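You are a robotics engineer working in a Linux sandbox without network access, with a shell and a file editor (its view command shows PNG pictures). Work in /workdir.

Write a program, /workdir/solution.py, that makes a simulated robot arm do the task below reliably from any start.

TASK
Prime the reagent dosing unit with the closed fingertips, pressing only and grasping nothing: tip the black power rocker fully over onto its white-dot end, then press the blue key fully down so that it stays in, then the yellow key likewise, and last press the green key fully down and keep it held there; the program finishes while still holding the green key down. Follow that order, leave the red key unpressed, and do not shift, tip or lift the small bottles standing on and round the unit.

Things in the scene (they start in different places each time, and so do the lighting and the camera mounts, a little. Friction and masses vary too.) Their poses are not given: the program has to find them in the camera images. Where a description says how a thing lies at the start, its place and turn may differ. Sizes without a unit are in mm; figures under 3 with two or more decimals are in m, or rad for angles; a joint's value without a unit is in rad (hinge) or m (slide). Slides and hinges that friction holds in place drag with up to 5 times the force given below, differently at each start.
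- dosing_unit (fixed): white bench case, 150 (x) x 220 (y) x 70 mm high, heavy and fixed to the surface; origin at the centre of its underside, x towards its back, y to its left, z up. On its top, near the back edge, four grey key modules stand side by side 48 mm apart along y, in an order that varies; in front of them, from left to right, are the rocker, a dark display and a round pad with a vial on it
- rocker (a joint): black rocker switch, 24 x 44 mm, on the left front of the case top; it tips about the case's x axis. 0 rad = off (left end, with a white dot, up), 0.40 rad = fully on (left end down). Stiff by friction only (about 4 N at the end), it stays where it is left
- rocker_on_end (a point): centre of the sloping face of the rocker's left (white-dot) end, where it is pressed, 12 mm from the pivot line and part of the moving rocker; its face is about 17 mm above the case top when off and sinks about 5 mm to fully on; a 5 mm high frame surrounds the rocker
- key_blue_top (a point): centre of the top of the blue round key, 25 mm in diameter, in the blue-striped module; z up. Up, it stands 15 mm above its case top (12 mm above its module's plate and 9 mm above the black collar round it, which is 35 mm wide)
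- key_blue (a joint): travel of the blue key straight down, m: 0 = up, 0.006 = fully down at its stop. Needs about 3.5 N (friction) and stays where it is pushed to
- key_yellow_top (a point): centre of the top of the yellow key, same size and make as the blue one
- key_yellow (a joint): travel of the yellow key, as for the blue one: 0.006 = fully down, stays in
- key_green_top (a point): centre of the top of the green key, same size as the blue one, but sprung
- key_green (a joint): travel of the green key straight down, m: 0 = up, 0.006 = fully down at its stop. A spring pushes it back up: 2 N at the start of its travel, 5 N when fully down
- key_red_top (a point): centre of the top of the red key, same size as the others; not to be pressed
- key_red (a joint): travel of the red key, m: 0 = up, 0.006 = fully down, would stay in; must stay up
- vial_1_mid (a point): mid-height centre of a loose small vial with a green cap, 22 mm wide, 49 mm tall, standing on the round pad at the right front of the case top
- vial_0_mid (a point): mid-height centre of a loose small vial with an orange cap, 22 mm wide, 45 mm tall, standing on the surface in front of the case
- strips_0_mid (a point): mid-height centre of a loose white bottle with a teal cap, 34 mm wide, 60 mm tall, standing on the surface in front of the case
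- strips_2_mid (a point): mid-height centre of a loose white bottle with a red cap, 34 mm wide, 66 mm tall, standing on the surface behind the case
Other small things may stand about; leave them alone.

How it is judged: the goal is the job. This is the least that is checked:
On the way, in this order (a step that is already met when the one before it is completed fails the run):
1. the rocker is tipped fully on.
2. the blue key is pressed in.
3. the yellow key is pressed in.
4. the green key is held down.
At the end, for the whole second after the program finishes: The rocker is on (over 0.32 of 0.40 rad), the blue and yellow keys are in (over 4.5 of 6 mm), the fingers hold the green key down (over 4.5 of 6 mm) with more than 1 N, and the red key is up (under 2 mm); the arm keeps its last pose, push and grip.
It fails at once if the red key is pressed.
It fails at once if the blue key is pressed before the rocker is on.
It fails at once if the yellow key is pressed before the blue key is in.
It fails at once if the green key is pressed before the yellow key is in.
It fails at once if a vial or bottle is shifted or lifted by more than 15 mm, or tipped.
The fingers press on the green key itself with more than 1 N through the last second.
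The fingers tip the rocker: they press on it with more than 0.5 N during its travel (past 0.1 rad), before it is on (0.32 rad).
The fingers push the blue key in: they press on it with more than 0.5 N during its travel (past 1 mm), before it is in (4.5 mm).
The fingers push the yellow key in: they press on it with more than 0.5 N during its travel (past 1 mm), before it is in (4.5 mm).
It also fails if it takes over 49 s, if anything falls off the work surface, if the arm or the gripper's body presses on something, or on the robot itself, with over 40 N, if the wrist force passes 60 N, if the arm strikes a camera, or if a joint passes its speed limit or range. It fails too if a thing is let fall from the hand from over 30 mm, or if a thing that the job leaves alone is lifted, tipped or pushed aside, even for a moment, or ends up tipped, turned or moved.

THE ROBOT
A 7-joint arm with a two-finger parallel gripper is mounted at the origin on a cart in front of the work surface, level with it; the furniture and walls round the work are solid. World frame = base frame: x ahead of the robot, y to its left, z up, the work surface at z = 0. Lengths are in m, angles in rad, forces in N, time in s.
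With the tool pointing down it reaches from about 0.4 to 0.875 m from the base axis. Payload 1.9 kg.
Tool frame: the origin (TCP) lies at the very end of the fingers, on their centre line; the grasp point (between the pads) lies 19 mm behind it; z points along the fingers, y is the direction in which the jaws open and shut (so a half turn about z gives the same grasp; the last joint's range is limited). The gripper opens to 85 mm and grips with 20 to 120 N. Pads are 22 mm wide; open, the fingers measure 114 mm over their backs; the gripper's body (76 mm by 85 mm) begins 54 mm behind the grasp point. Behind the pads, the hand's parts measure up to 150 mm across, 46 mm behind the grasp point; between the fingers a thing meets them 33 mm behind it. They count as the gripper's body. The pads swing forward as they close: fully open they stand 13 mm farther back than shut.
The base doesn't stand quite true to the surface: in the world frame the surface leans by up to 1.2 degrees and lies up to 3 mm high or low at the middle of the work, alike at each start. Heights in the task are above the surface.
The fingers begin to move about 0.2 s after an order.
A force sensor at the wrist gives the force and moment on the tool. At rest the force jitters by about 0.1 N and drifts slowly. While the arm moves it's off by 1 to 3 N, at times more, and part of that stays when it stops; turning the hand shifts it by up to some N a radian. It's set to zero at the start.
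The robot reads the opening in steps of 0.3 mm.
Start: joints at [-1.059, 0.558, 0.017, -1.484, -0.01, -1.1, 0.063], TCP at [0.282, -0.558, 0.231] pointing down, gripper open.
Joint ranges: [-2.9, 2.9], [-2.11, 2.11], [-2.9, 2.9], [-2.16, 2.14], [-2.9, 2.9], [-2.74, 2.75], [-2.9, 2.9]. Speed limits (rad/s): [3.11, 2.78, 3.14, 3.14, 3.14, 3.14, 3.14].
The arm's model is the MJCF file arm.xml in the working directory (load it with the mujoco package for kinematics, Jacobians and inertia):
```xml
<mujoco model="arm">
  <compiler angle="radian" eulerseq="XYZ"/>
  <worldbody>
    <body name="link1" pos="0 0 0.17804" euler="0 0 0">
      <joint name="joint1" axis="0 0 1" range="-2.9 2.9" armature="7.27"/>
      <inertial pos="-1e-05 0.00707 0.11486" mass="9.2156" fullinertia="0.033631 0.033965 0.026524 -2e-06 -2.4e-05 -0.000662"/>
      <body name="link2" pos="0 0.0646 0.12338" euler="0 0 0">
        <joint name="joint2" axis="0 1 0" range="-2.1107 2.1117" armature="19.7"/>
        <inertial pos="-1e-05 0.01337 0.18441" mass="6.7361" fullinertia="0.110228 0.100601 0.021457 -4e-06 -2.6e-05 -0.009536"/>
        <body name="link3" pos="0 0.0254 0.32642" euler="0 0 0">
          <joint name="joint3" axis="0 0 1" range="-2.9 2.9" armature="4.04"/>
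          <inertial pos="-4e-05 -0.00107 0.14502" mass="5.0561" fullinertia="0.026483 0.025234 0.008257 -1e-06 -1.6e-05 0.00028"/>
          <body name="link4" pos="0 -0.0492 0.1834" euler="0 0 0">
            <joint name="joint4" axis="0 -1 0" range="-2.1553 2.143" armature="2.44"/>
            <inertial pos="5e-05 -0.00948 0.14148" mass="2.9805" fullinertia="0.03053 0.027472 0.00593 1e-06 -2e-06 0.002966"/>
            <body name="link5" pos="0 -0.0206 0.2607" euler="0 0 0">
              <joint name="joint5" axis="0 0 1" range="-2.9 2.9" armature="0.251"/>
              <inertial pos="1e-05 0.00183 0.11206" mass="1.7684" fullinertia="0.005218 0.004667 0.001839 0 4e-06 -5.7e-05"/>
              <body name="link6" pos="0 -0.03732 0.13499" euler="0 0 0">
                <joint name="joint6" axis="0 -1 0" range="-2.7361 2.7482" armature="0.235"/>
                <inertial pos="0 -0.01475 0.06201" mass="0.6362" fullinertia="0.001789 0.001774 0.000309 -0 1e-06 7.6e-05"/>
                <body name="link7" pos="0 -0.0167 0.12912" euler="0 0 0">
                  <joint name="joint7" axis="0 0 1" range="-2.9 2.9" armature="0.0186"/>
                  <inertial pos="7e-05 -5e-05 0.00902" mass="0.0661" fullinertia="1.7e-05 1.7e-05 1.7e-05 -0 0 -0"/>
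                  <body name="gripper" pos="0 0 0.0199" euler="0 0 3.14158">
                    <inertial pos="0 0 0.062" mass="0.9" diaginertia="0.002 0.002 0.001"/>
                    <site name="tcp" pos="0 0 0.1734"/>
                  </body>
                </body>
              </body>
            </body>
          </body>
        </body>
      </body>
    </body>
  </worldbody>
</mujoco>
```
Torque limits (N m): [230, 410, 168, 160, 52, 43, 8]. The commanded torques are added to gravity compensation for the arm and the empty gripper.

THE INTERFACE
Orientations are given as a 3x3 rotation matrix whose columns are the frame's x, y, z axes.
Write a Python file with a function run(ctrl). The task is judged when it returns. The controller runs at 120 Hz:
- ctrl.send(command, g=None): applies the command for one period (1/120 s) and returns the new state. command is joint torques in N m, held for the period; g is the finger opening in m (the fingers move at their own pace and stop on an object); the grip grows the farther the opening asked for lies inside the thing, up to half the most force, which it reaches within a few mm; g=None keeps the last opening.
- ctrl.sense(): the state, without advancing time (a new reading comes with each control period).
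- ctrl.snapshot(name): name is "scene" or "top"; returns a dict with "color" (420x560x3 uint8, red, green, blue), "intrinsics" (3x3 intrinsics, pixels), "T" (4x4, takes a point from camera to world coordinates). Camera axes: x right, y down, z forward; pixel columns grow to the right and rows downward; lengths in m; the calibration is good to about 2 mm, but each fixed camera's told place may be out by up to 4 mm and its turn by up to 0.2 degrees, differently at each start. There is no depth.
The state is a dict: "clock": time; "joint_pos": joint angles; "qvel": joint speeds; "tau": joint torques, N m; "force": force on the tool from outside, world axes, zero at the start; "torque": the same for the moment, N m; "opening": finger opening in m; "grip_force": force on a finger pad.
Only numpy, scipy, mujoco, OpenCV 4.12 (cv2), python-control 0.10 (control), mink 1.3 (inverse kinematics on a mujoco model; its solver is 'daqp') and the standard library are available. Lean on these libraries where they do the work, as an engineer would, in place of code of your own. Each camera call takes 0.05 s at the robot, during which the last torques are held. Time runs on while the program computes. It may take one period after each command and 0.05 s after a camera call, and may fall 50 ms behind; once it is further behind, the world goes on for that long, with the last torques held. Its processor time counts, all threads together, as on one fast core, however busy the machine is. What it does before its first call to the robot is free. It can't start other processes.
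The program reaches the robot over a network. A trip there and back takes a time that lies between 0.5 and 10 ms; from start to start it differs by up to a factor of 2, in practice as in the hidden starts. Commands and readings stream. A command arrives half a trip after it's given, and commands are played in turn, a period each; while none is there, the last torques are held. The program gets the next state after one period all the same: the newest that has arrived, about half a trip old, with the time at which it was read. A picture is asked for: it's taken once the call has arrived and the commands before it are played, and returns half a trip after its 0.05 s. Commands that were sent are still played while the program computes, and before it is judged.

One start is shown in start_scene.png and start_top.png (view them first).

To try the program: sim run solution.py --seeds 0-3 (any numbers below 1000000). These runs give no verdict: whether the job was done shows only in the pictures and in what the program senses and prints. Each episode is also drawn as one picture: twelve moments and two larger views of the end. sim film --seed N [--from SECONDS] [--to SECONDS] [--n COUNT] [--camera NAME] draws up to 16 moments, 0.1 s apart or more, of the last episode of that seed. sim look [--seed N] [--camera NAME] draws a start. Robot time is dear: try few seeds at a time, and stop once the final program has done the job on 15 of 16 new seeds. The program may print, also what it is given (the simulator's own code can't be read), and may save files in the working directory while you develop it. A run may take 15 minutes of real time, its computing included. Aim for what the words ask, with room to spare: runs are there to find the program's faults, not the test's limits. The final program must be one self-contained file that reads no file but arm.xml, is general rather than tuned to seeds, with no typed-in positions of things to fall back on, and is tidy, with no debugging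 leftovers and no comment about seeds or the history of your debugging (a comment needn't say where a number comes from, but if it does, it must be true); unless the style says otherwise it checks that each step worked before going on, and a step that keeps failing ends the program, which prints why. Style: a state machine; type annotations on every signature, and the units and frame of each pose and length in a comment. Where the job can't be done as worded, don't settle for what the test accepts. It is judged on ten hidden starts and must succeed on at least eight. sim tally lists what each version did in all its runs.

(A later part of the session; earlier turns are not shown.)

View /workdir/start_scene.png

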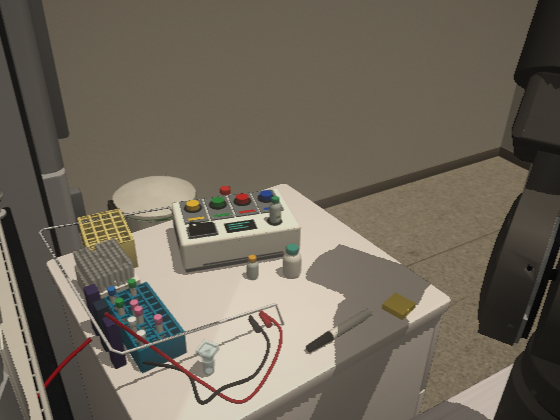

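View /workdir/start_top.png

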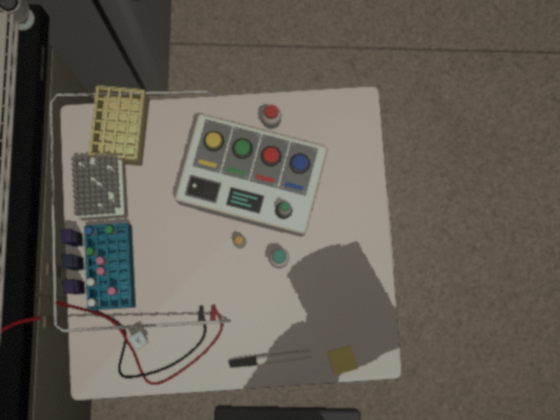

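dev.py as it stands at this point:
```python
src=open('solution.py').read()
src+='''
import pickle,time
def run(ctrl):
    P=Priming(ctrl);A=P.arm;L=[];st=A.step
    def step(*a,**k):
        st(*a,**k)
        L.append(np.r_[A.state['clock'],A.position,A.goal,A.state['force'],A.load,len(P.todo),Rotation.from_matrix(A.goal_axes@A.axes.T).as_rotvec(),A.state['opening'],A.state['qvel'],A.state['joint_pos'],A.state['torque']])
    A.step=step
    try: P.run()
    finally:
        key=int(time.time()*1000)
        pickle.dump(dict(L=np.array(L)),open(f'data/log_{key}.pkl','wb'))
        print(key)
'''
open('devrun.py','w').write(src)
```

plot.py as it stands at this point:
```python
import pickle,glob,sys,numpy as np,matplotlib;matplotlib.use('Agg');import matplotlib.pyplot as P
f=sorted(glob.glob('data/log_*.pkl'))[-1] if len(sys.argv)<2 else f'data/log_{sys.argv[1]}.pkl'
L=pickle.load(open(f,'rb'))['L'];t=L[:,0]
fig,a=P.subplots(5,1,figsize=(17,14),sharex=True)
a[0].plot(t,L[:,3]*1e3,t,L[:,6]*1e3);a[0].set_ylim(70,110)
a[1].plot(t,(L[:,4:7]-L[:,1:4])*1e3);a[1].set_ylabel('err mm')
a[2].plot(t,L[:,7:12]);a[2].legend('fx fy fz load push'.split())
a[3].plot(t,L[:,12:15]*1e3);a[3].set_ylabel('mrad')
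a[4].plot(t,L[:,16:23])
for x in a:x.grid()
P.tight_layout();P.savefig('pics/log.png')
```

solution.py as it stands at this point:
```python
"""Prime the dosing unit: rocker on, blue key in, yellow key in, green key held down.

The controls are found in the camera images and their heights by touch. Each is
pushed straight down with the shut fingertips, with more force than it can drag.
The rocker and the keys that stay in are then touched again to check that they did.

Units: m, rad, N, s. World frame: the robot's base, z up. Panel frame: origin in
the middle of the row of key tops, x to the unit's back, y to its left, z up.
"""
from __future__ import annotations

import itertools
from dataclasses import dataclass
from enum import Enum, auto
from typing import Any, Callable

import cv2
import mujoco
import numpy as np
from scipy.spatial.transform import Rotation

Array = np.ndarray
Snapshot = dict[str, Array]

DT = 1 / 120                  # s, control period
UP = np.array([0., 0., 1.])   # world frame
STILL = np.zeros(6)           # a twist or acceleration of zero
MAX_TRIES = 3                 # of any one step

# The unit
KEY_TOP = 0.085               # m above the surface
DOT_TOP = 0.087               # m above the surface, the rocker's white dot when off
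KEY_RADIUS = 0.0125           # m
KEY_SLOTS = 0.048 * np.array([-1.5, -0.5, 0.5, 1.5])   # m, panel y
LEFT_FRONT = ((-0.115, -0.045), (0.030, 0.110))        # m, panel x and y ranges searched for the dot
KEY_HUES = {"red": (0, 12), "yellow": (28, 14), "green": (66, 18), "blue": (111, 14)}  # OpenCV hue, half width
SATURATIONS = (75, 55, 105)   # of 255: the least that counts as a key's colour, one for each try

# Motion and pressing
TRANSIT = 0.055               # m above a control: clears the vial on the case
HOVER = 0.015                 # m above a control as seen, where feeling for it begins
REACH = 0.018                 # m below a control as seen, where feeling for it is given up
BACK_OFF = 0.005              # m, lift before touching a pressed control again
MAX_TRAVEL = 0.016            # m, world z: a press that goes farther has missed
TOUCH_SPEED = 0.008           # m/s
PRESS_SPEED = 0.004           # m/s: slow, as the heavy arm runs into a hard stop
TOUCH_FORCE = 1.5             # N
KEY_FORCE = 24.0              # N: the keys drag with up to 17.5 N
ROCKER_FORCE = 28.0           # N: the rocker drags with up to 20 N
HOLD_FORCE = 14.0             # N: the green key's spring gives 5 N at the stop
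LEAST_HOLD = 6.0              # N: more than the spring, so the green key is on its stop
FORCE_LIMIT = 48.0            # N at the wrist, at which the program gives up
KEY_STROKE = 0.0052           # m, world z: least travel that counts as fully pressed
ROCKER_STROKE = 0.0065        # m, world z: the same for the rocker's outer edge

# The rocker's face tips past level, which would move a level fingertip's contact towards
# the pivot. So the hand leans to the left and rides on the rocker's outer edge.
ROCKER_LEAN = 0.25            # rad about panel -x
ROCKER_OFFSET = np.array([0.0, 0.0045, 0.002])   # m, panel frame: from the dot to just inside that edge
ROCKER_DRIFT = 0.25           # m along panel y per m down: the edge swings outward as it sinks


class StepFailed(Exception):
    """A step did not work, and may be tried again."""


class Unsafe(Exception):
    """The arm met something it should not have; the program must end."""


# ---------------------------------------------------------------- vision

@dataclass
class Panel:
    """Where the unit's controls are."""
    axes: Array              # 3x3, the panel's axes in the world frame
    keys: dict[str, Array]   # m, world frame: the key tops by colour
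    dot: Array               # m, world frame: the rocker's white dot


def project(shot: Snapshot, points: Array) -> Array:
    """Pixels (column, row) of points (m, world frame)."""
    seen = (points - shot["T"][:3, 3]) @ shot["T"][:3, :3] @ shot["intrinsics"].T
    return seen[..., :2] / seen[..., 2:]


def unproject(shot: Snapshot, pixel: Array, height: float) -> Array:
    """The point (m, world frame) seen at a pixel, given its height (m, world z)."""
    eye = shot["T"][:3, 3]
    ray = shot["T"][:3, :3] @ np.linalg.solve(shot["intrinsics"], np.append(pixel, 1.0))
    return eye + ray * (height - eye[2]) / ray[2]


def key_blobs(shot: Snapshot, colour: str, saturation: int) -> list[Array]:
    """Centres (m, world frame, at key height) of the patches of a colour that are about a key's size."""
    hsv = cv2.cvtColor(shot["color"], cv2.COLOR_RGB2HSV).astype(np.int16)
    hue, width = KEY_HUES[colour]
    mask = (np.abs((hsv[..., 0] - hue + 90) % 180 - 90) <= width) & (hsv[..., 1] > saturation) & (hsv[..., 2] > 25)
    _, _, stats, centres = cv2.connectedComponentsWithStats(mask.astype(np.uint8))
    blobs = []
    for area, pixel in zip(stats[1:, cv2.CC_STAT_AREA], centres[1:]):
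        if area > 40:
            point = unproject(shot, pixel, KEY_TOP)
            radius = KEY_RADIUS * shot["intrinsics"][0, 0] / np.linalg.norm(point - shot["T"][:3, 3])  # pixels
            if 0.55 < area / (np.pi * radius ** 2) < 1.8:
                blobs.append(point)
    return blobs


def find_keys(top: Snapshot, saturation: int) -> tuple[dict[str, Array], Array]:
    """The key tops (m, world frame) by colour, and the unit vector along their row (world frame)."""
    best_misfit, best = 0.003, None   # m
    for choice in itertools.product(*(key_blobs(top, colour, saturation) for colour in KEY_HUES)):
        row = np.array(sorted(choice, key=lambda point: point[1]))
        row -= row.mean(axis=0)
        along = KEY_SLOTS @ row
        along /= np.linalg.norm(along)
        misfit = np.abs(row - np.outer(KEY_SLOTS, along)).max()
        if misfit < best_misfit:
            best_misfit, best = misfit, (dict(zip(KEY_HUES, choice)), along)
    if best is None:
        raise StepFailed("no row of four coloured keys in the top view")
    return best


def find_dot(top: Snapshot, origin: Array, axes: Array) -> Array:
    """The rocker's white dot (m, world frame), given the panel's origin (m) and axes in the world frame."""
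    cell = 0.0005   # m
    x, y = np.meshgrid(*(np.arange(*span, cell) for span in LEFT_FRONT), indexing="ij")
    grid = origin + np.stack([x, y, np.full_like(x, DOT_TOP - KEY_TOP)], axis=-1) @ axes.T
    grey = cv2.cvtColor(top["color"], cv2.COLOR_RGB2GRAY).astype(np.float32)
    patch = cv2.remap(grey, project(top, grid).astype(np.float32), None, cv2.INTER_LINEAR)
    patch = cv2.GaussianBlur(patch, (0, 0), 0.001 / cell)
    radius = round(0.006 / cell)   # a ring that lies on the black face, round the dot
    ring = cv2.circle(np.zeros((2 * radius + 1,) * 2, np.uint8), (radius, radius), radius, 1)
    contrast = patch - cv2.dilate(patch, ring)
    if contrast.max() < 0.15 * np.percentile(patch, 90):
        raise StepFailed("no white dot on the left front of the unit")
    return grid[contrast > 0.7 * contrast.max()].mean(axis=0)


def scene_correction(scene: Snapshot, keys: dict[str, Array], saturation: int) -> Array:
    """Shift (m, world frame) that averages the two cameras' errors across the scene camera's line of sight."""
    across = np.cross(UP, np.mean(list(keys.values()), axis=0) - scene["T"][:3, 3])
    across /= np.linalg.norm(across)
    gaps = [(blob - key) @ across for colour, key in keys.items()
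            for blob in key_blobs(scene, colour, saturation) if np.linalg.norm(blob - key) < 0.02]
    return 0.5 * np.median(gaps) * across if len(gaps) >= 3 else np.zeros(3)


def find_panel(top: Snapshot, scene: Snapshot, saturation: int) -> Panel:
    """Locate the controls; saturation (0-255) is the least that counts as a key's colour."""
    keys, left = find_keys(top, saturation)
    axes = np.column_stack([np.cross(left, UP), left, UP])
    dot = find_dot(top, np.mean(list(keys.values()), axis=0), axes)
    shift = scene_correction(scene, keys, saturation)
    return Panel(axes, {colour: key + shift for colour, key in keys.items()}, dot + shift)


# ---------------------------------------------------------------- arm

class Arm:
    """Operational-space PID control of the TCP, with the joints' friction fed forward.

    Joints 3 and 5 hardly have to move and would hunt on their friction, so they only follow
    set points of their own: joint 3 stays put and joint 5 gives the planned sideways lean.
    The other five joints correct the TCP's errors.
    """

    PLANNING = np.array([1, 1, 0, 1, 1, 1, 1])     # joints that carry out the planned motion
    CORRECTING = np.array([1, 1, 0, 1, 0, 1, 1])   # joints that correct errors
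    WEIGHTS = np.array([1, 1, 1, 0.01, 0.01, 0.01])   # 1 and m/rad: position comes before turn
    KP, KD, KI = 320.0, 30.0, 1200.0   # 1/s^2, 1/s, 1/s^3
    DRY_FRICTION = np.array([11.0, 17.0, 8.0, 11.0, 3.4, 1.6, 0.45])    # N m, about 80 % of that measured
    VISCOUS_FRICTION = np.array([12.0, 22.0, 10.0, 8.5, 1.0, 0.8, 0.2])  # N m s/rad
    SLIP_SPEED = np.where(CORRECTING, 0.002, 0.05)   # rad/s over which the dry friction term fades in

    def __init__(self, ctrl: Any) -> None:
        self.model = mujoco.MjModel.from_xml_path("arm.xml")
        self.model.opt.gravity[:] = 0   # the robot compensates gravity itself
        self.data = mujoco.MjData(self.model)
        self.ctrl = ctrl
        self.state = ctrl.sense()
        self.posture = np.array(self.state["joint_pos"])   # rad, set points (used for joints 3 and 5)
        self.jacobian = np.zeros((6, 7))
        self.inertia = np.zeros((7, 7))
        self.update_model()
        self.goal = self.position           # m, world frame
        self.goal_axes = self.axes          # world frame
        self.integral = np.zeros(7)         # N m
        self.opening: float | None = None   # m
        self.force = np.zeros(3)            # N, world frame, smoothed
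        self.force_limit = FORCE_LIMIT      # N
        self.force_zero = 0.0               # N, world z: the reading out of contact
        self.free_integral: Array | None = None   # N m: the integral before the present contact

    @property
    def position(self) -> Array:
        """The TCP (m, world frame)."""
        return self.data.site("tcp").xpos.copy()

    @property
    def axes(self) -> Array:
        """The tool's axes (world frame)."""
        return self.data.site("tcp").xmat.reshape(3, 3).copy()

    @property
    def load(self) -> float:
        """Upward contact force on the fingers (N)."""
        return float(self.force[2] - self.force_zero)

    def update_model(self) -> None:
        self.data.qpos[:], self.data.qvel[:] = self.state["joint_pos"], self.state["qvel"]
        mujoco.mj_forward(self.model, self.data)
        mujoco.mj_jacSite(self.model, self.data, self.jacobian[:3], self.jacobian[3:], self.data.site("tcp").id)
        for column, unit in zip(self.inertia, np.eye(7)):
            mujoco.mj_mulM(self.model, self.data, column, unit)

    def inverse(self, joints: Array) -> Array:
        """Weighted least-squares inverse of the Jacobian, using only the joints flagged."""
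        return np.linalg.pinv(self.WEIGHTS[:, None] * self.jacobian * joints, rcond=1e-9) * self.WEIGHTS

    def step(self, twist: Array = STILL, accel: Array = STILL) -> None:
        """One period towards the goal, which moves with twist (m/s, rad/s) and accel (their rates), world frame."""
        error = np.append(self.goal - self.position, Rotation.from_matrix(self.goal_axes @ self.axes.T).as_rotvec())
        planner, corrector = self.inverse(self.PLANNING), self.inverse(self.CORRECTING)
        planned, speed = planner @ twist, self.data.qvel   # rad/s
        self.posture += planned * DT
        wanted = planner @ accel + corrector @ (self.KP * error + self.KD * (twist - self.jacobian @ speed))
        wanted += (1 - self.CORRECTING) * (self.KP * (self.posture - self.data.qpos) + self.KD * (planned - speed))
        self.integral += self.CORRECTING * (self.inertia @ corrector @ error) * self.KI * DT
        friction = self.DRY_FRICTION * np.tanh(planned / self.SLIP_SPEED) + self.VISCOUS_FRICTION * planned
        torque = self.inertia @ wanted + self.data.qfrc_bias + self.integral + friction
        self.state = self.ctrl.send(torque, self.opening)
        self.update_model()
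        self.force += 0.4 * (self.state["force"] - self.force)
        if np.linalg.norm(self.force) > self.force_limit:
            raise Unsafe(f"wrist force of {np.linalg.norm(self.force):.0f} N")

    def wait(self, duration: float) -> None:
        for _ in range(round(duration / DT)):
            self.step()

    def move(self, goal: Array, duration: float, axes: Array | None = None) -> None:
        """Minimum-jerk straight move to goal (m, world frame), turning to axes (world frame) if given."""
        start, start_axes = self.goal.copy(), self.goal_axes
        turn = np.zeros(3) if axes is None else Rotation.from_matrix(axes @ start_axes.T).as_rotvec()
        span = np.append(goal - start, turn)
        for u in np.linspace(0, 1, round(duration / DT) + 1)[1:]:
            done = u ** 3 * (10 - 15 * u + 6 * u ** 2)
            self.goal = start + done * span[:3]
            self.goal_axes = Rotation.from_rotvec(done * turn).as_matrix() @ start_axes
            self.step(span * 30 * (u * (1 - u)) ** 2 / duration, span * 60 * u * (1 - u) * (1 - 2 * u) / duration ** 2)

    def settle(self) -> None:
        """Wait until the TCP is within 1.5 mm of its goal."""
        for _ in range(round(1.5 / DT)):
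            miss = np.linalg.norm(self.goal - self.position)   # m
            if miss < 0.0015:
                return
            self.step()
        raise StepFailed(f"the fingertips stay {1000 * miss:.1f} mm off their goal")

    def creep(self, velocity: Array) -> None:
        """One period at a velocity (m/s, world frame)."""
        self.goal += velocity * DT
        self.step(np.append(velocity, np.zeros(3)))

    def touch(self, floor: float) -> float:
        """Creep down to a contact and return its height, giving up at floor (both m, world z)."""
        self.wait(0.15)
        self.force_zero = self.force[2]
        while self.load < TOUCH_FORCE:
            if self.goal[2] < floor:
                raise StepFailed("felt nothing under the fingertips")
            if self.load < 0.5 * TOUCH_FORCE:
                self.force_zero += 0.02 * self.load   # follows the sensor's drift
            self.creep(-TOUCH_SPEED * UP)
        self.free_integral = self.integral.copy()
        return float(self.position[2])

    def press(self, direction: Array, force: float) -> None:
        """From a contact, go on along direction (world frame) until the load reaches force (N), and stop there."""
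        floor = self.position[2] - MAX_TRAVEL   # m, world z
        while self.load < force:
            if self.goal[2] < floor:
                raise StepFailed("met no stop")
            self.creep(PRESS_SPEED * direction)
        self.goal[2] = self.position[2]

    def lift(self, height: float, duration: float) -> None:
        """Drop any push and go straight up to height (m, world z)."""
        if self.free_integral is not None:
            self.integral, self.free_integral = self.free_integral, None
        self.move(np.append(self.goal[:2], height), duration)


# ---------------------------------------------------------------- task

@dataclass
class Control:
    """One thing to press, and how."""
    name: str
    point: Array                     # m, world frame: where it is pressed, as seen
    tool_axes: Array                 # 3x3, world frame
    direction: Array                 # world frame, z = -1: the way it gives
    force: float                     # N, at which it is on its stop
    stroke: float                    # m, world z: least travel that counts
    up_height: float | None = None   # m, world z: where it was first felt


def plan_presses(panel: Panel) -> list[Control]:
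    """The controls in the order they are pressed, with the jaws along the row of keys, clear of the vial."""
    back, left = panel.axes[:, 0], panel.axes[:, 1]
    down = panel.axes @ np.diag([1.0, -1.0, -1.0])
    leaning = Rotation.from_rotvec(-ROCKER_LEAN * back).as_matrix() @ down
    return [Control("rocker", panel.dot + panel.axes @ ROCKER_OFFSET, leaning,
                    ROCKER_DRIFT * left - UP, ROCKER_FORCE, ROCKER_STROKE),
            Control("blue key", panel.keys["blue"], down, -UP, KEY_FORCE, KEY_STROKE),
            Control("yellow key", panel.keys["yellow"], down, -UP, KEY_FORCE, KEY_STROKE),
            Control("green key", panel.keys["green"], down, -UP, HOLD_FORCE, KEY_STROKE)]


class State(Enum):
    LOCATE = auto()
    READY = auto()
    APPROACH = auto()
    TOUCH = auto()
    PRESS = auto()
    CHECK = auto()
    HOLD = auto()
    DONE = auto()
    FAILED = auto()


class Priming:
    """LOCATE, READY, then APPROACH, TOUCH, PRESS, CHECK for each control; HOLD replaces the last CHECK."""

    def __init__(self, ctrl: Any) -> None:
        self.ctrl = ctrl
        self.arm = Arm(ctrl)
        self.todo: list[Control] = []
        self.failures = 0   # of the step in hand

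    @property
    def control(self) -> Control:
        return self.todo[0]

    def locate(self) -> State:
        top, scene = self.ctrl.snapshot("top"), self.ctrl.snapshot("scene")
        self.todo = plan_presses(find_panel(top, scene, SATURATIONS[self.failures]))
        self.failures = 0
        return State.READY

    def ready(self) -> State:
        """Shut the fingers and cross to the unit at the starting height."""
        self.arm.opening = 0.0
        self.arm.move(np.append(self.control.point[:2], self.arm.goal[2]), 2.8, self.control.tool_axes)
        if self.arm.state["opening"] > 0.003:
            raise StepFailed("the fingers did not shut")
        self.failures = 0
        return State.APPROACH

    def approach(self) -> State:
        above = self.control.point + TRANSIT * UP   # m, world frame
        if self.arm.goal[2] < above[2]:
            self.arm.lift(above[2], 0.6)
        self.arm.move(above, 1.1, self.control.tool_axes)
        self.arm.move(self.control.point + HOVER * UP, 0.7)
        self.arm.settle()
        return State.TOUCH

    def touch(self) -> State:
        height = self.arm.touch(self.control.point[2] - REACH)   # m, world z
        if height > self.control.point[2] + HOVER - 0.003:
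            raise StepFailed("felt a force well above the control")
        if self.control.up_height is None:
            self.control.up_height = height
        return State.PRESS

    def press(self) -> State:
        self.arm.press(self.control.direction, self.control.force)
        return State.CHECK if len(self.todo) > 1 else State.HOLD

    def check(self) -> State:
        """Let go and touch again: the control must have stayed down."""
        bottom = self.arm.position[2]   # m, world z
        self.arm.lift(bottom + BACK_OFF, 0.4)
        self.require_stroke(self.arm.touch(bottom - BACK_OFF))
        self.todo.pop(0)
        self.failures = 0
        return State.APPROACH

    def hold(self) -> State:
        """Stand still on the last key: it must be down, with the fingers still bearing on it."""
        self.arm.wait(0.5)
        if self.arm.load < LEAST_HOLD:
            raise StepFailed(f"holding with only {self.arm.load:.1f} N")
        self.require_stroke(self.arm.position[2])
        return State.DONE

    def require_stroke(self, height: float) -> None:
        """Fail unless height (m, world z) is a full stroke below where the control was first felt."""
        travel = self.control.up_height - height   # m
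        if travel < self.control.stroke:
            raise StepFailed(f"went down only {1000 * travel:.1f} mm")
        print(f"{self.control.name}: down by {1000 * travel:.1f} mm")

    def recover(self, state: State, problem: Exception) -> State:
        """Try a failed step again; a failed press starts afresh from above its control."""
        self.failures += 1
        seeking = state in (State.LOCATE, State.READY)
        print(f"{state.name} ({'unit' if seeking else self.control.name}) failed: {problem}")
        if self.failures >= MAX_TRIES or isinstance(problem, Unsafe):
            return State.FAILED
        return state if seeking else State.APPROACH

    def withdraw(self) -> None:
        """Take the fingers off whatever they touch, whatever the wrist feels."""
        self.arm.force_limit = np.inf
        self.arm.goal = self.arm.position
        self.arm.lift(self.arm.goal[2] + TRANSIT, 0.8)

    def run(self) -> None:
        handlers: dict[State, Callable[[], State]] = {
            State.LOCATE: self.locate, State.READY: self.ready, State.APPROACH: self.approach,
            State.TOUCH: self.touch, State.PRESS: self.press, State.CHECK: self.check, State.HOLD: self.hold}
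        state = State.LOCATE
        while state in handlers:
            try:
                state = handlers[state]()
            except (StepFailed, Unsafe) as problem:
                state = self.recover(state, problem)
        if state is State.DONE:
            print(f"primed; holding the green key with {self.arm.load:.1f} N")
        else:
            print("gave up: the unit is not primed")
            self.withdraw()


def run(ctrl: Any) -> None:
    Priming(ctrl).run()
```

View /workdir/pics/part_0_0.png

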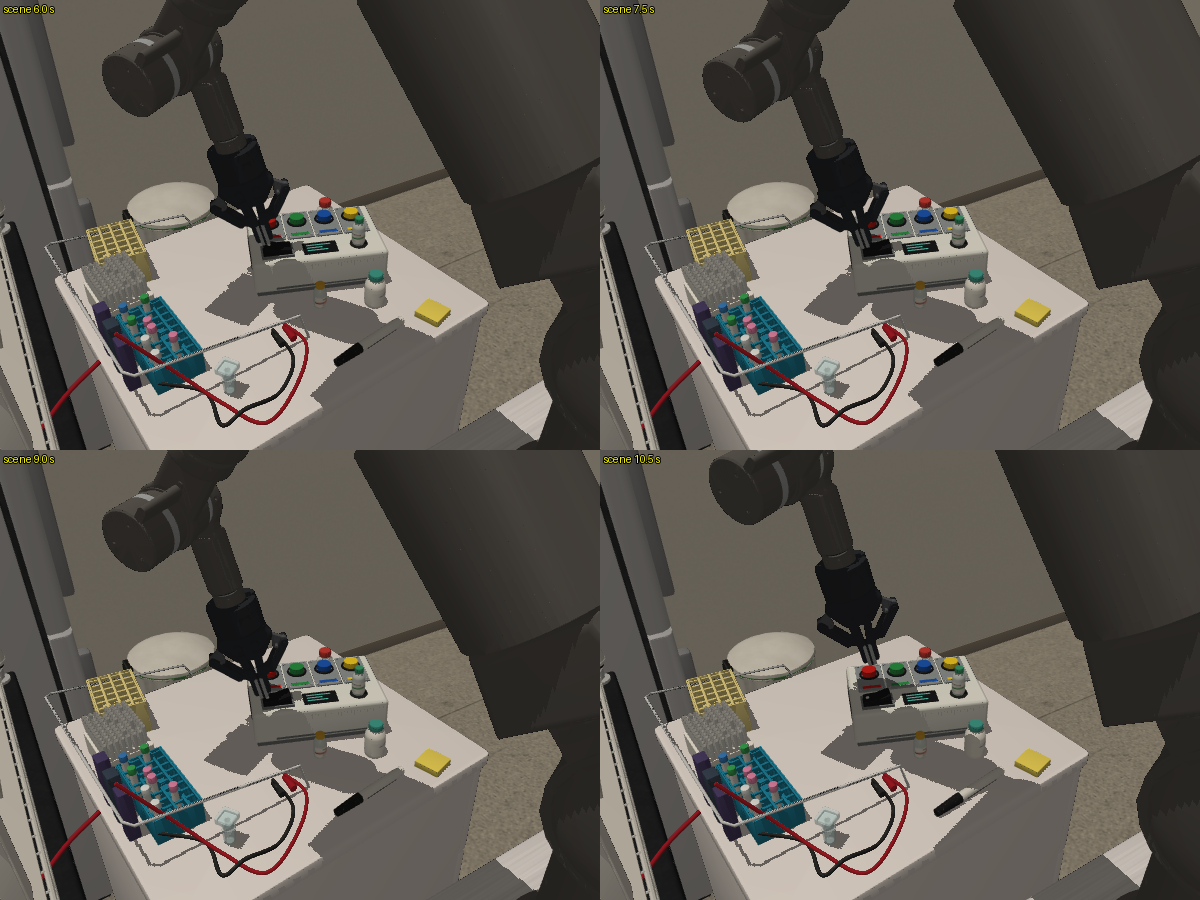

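```bash
cd /workdir; sed -i 's/ROCKER_DRIFT = 0.25/ROCKER_DRIFT = 0.45/' solution.py; python dev.py; sim run devrun.py --seeds 6-9
cat > plot2.py <<'E'
import pickle,glob,sys,numpy as np,matplotlib;matplotlib.use('Agg');import matplotlib.pyplot as P
n=int(sys.argv[1]);fs=sorted(glob.glob('data/log_*.pkl'))[-n:]
fig,a=P.subplots(n,3,figsize=(20,3.5*n),width_ratios=[2,2,1])
for f,r in zip(fs,a):
    L=pickle.load(open(f,'rb'))['L'];t=L[:,0]
    r[0].plot(t,L[:,[7,8,10]]);r[0].set_title(f);r[1].plot(t,(L[:,4:7]-L[:,1:4])*1e3)
    m=(L[:,11]==4)&(L[:,3]<.1);r[2].plot(L[m,3]*1e3,L[m][:,[7,8,10]]);r[2].set_title(str(L[m][0,1:3].round(3)))
    for x in r:x.grid()
P.tight_layout();P.savefig('pics/log.png')
E
python plot2.py 4
```

View /workdir/pics/log.png

```text
seed 6: ran (32.51 s)
  peaks (forces smoothed over 0.04 s; joint_speed as a share of its limit): {'wrist_N': 32.71, 'joint_speed': 0.4}
  printed:
    rocker: down by 8.3 mm
    blue key: down by 6.1 mm
    yellow key: down by 6.0 mm
    green key: down by 6.1 mm
    primed; holding the green key with 15.4 N
    1799223560564
seed 7: ran (31.89 s)
  peaks (forces smoothed over 0.04 s; joint_speed as a share of its limit): {'wrist_N': 31.38, 'joint_speed': 0.41}
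  printed:
    rocker: down by 8.3 mm
    blue key: down by 6.1 mm
    yellow key: down by 6.0 mm
    green key: down by 6.1 mm
    primed; holding the green key with 15.3 N
    1799223559131
seed 8: ran (30.79 s)
  peaks (forces smoothed over 0.04 s; joint_speed as a share of its limit): {'wrist_N': 28.53, 'joint_speed': 0.42}
  printed:
    rocker: down by 7.9 mm
    blue key: down by 6.0 mm
    yellow key: down by 6.0 mm
    green key: down by 6.1 mm
    primed; holding the green key with 15.8 N
    1799223558486
seed 9: ran (31.87 s)
  peaks (forces smoothed over 0.04 s; joint_speed as a share of its limit): {'wrist_N': 31.43, 'joint_speed': 0.39}
  printed:
    rocker: down by 8.2 mm
    blue key: down by 6.1 mm
    yellow key: down by 6.1 mm
    green key: down by 6.2 mm
    primed; holding the green key with 15.5 N
    1799223558587
seed 6 drawn, picture: /workdir/pics/film_19_6.png
seed 7 drawn, picture: /workdir/pics/film_19_7.png
seed 8 drawn, picture: /workdir/pics/film_19_8.png
seed 9 drawn, picture: /workdir/pics/film_19_9.png
4 run
```

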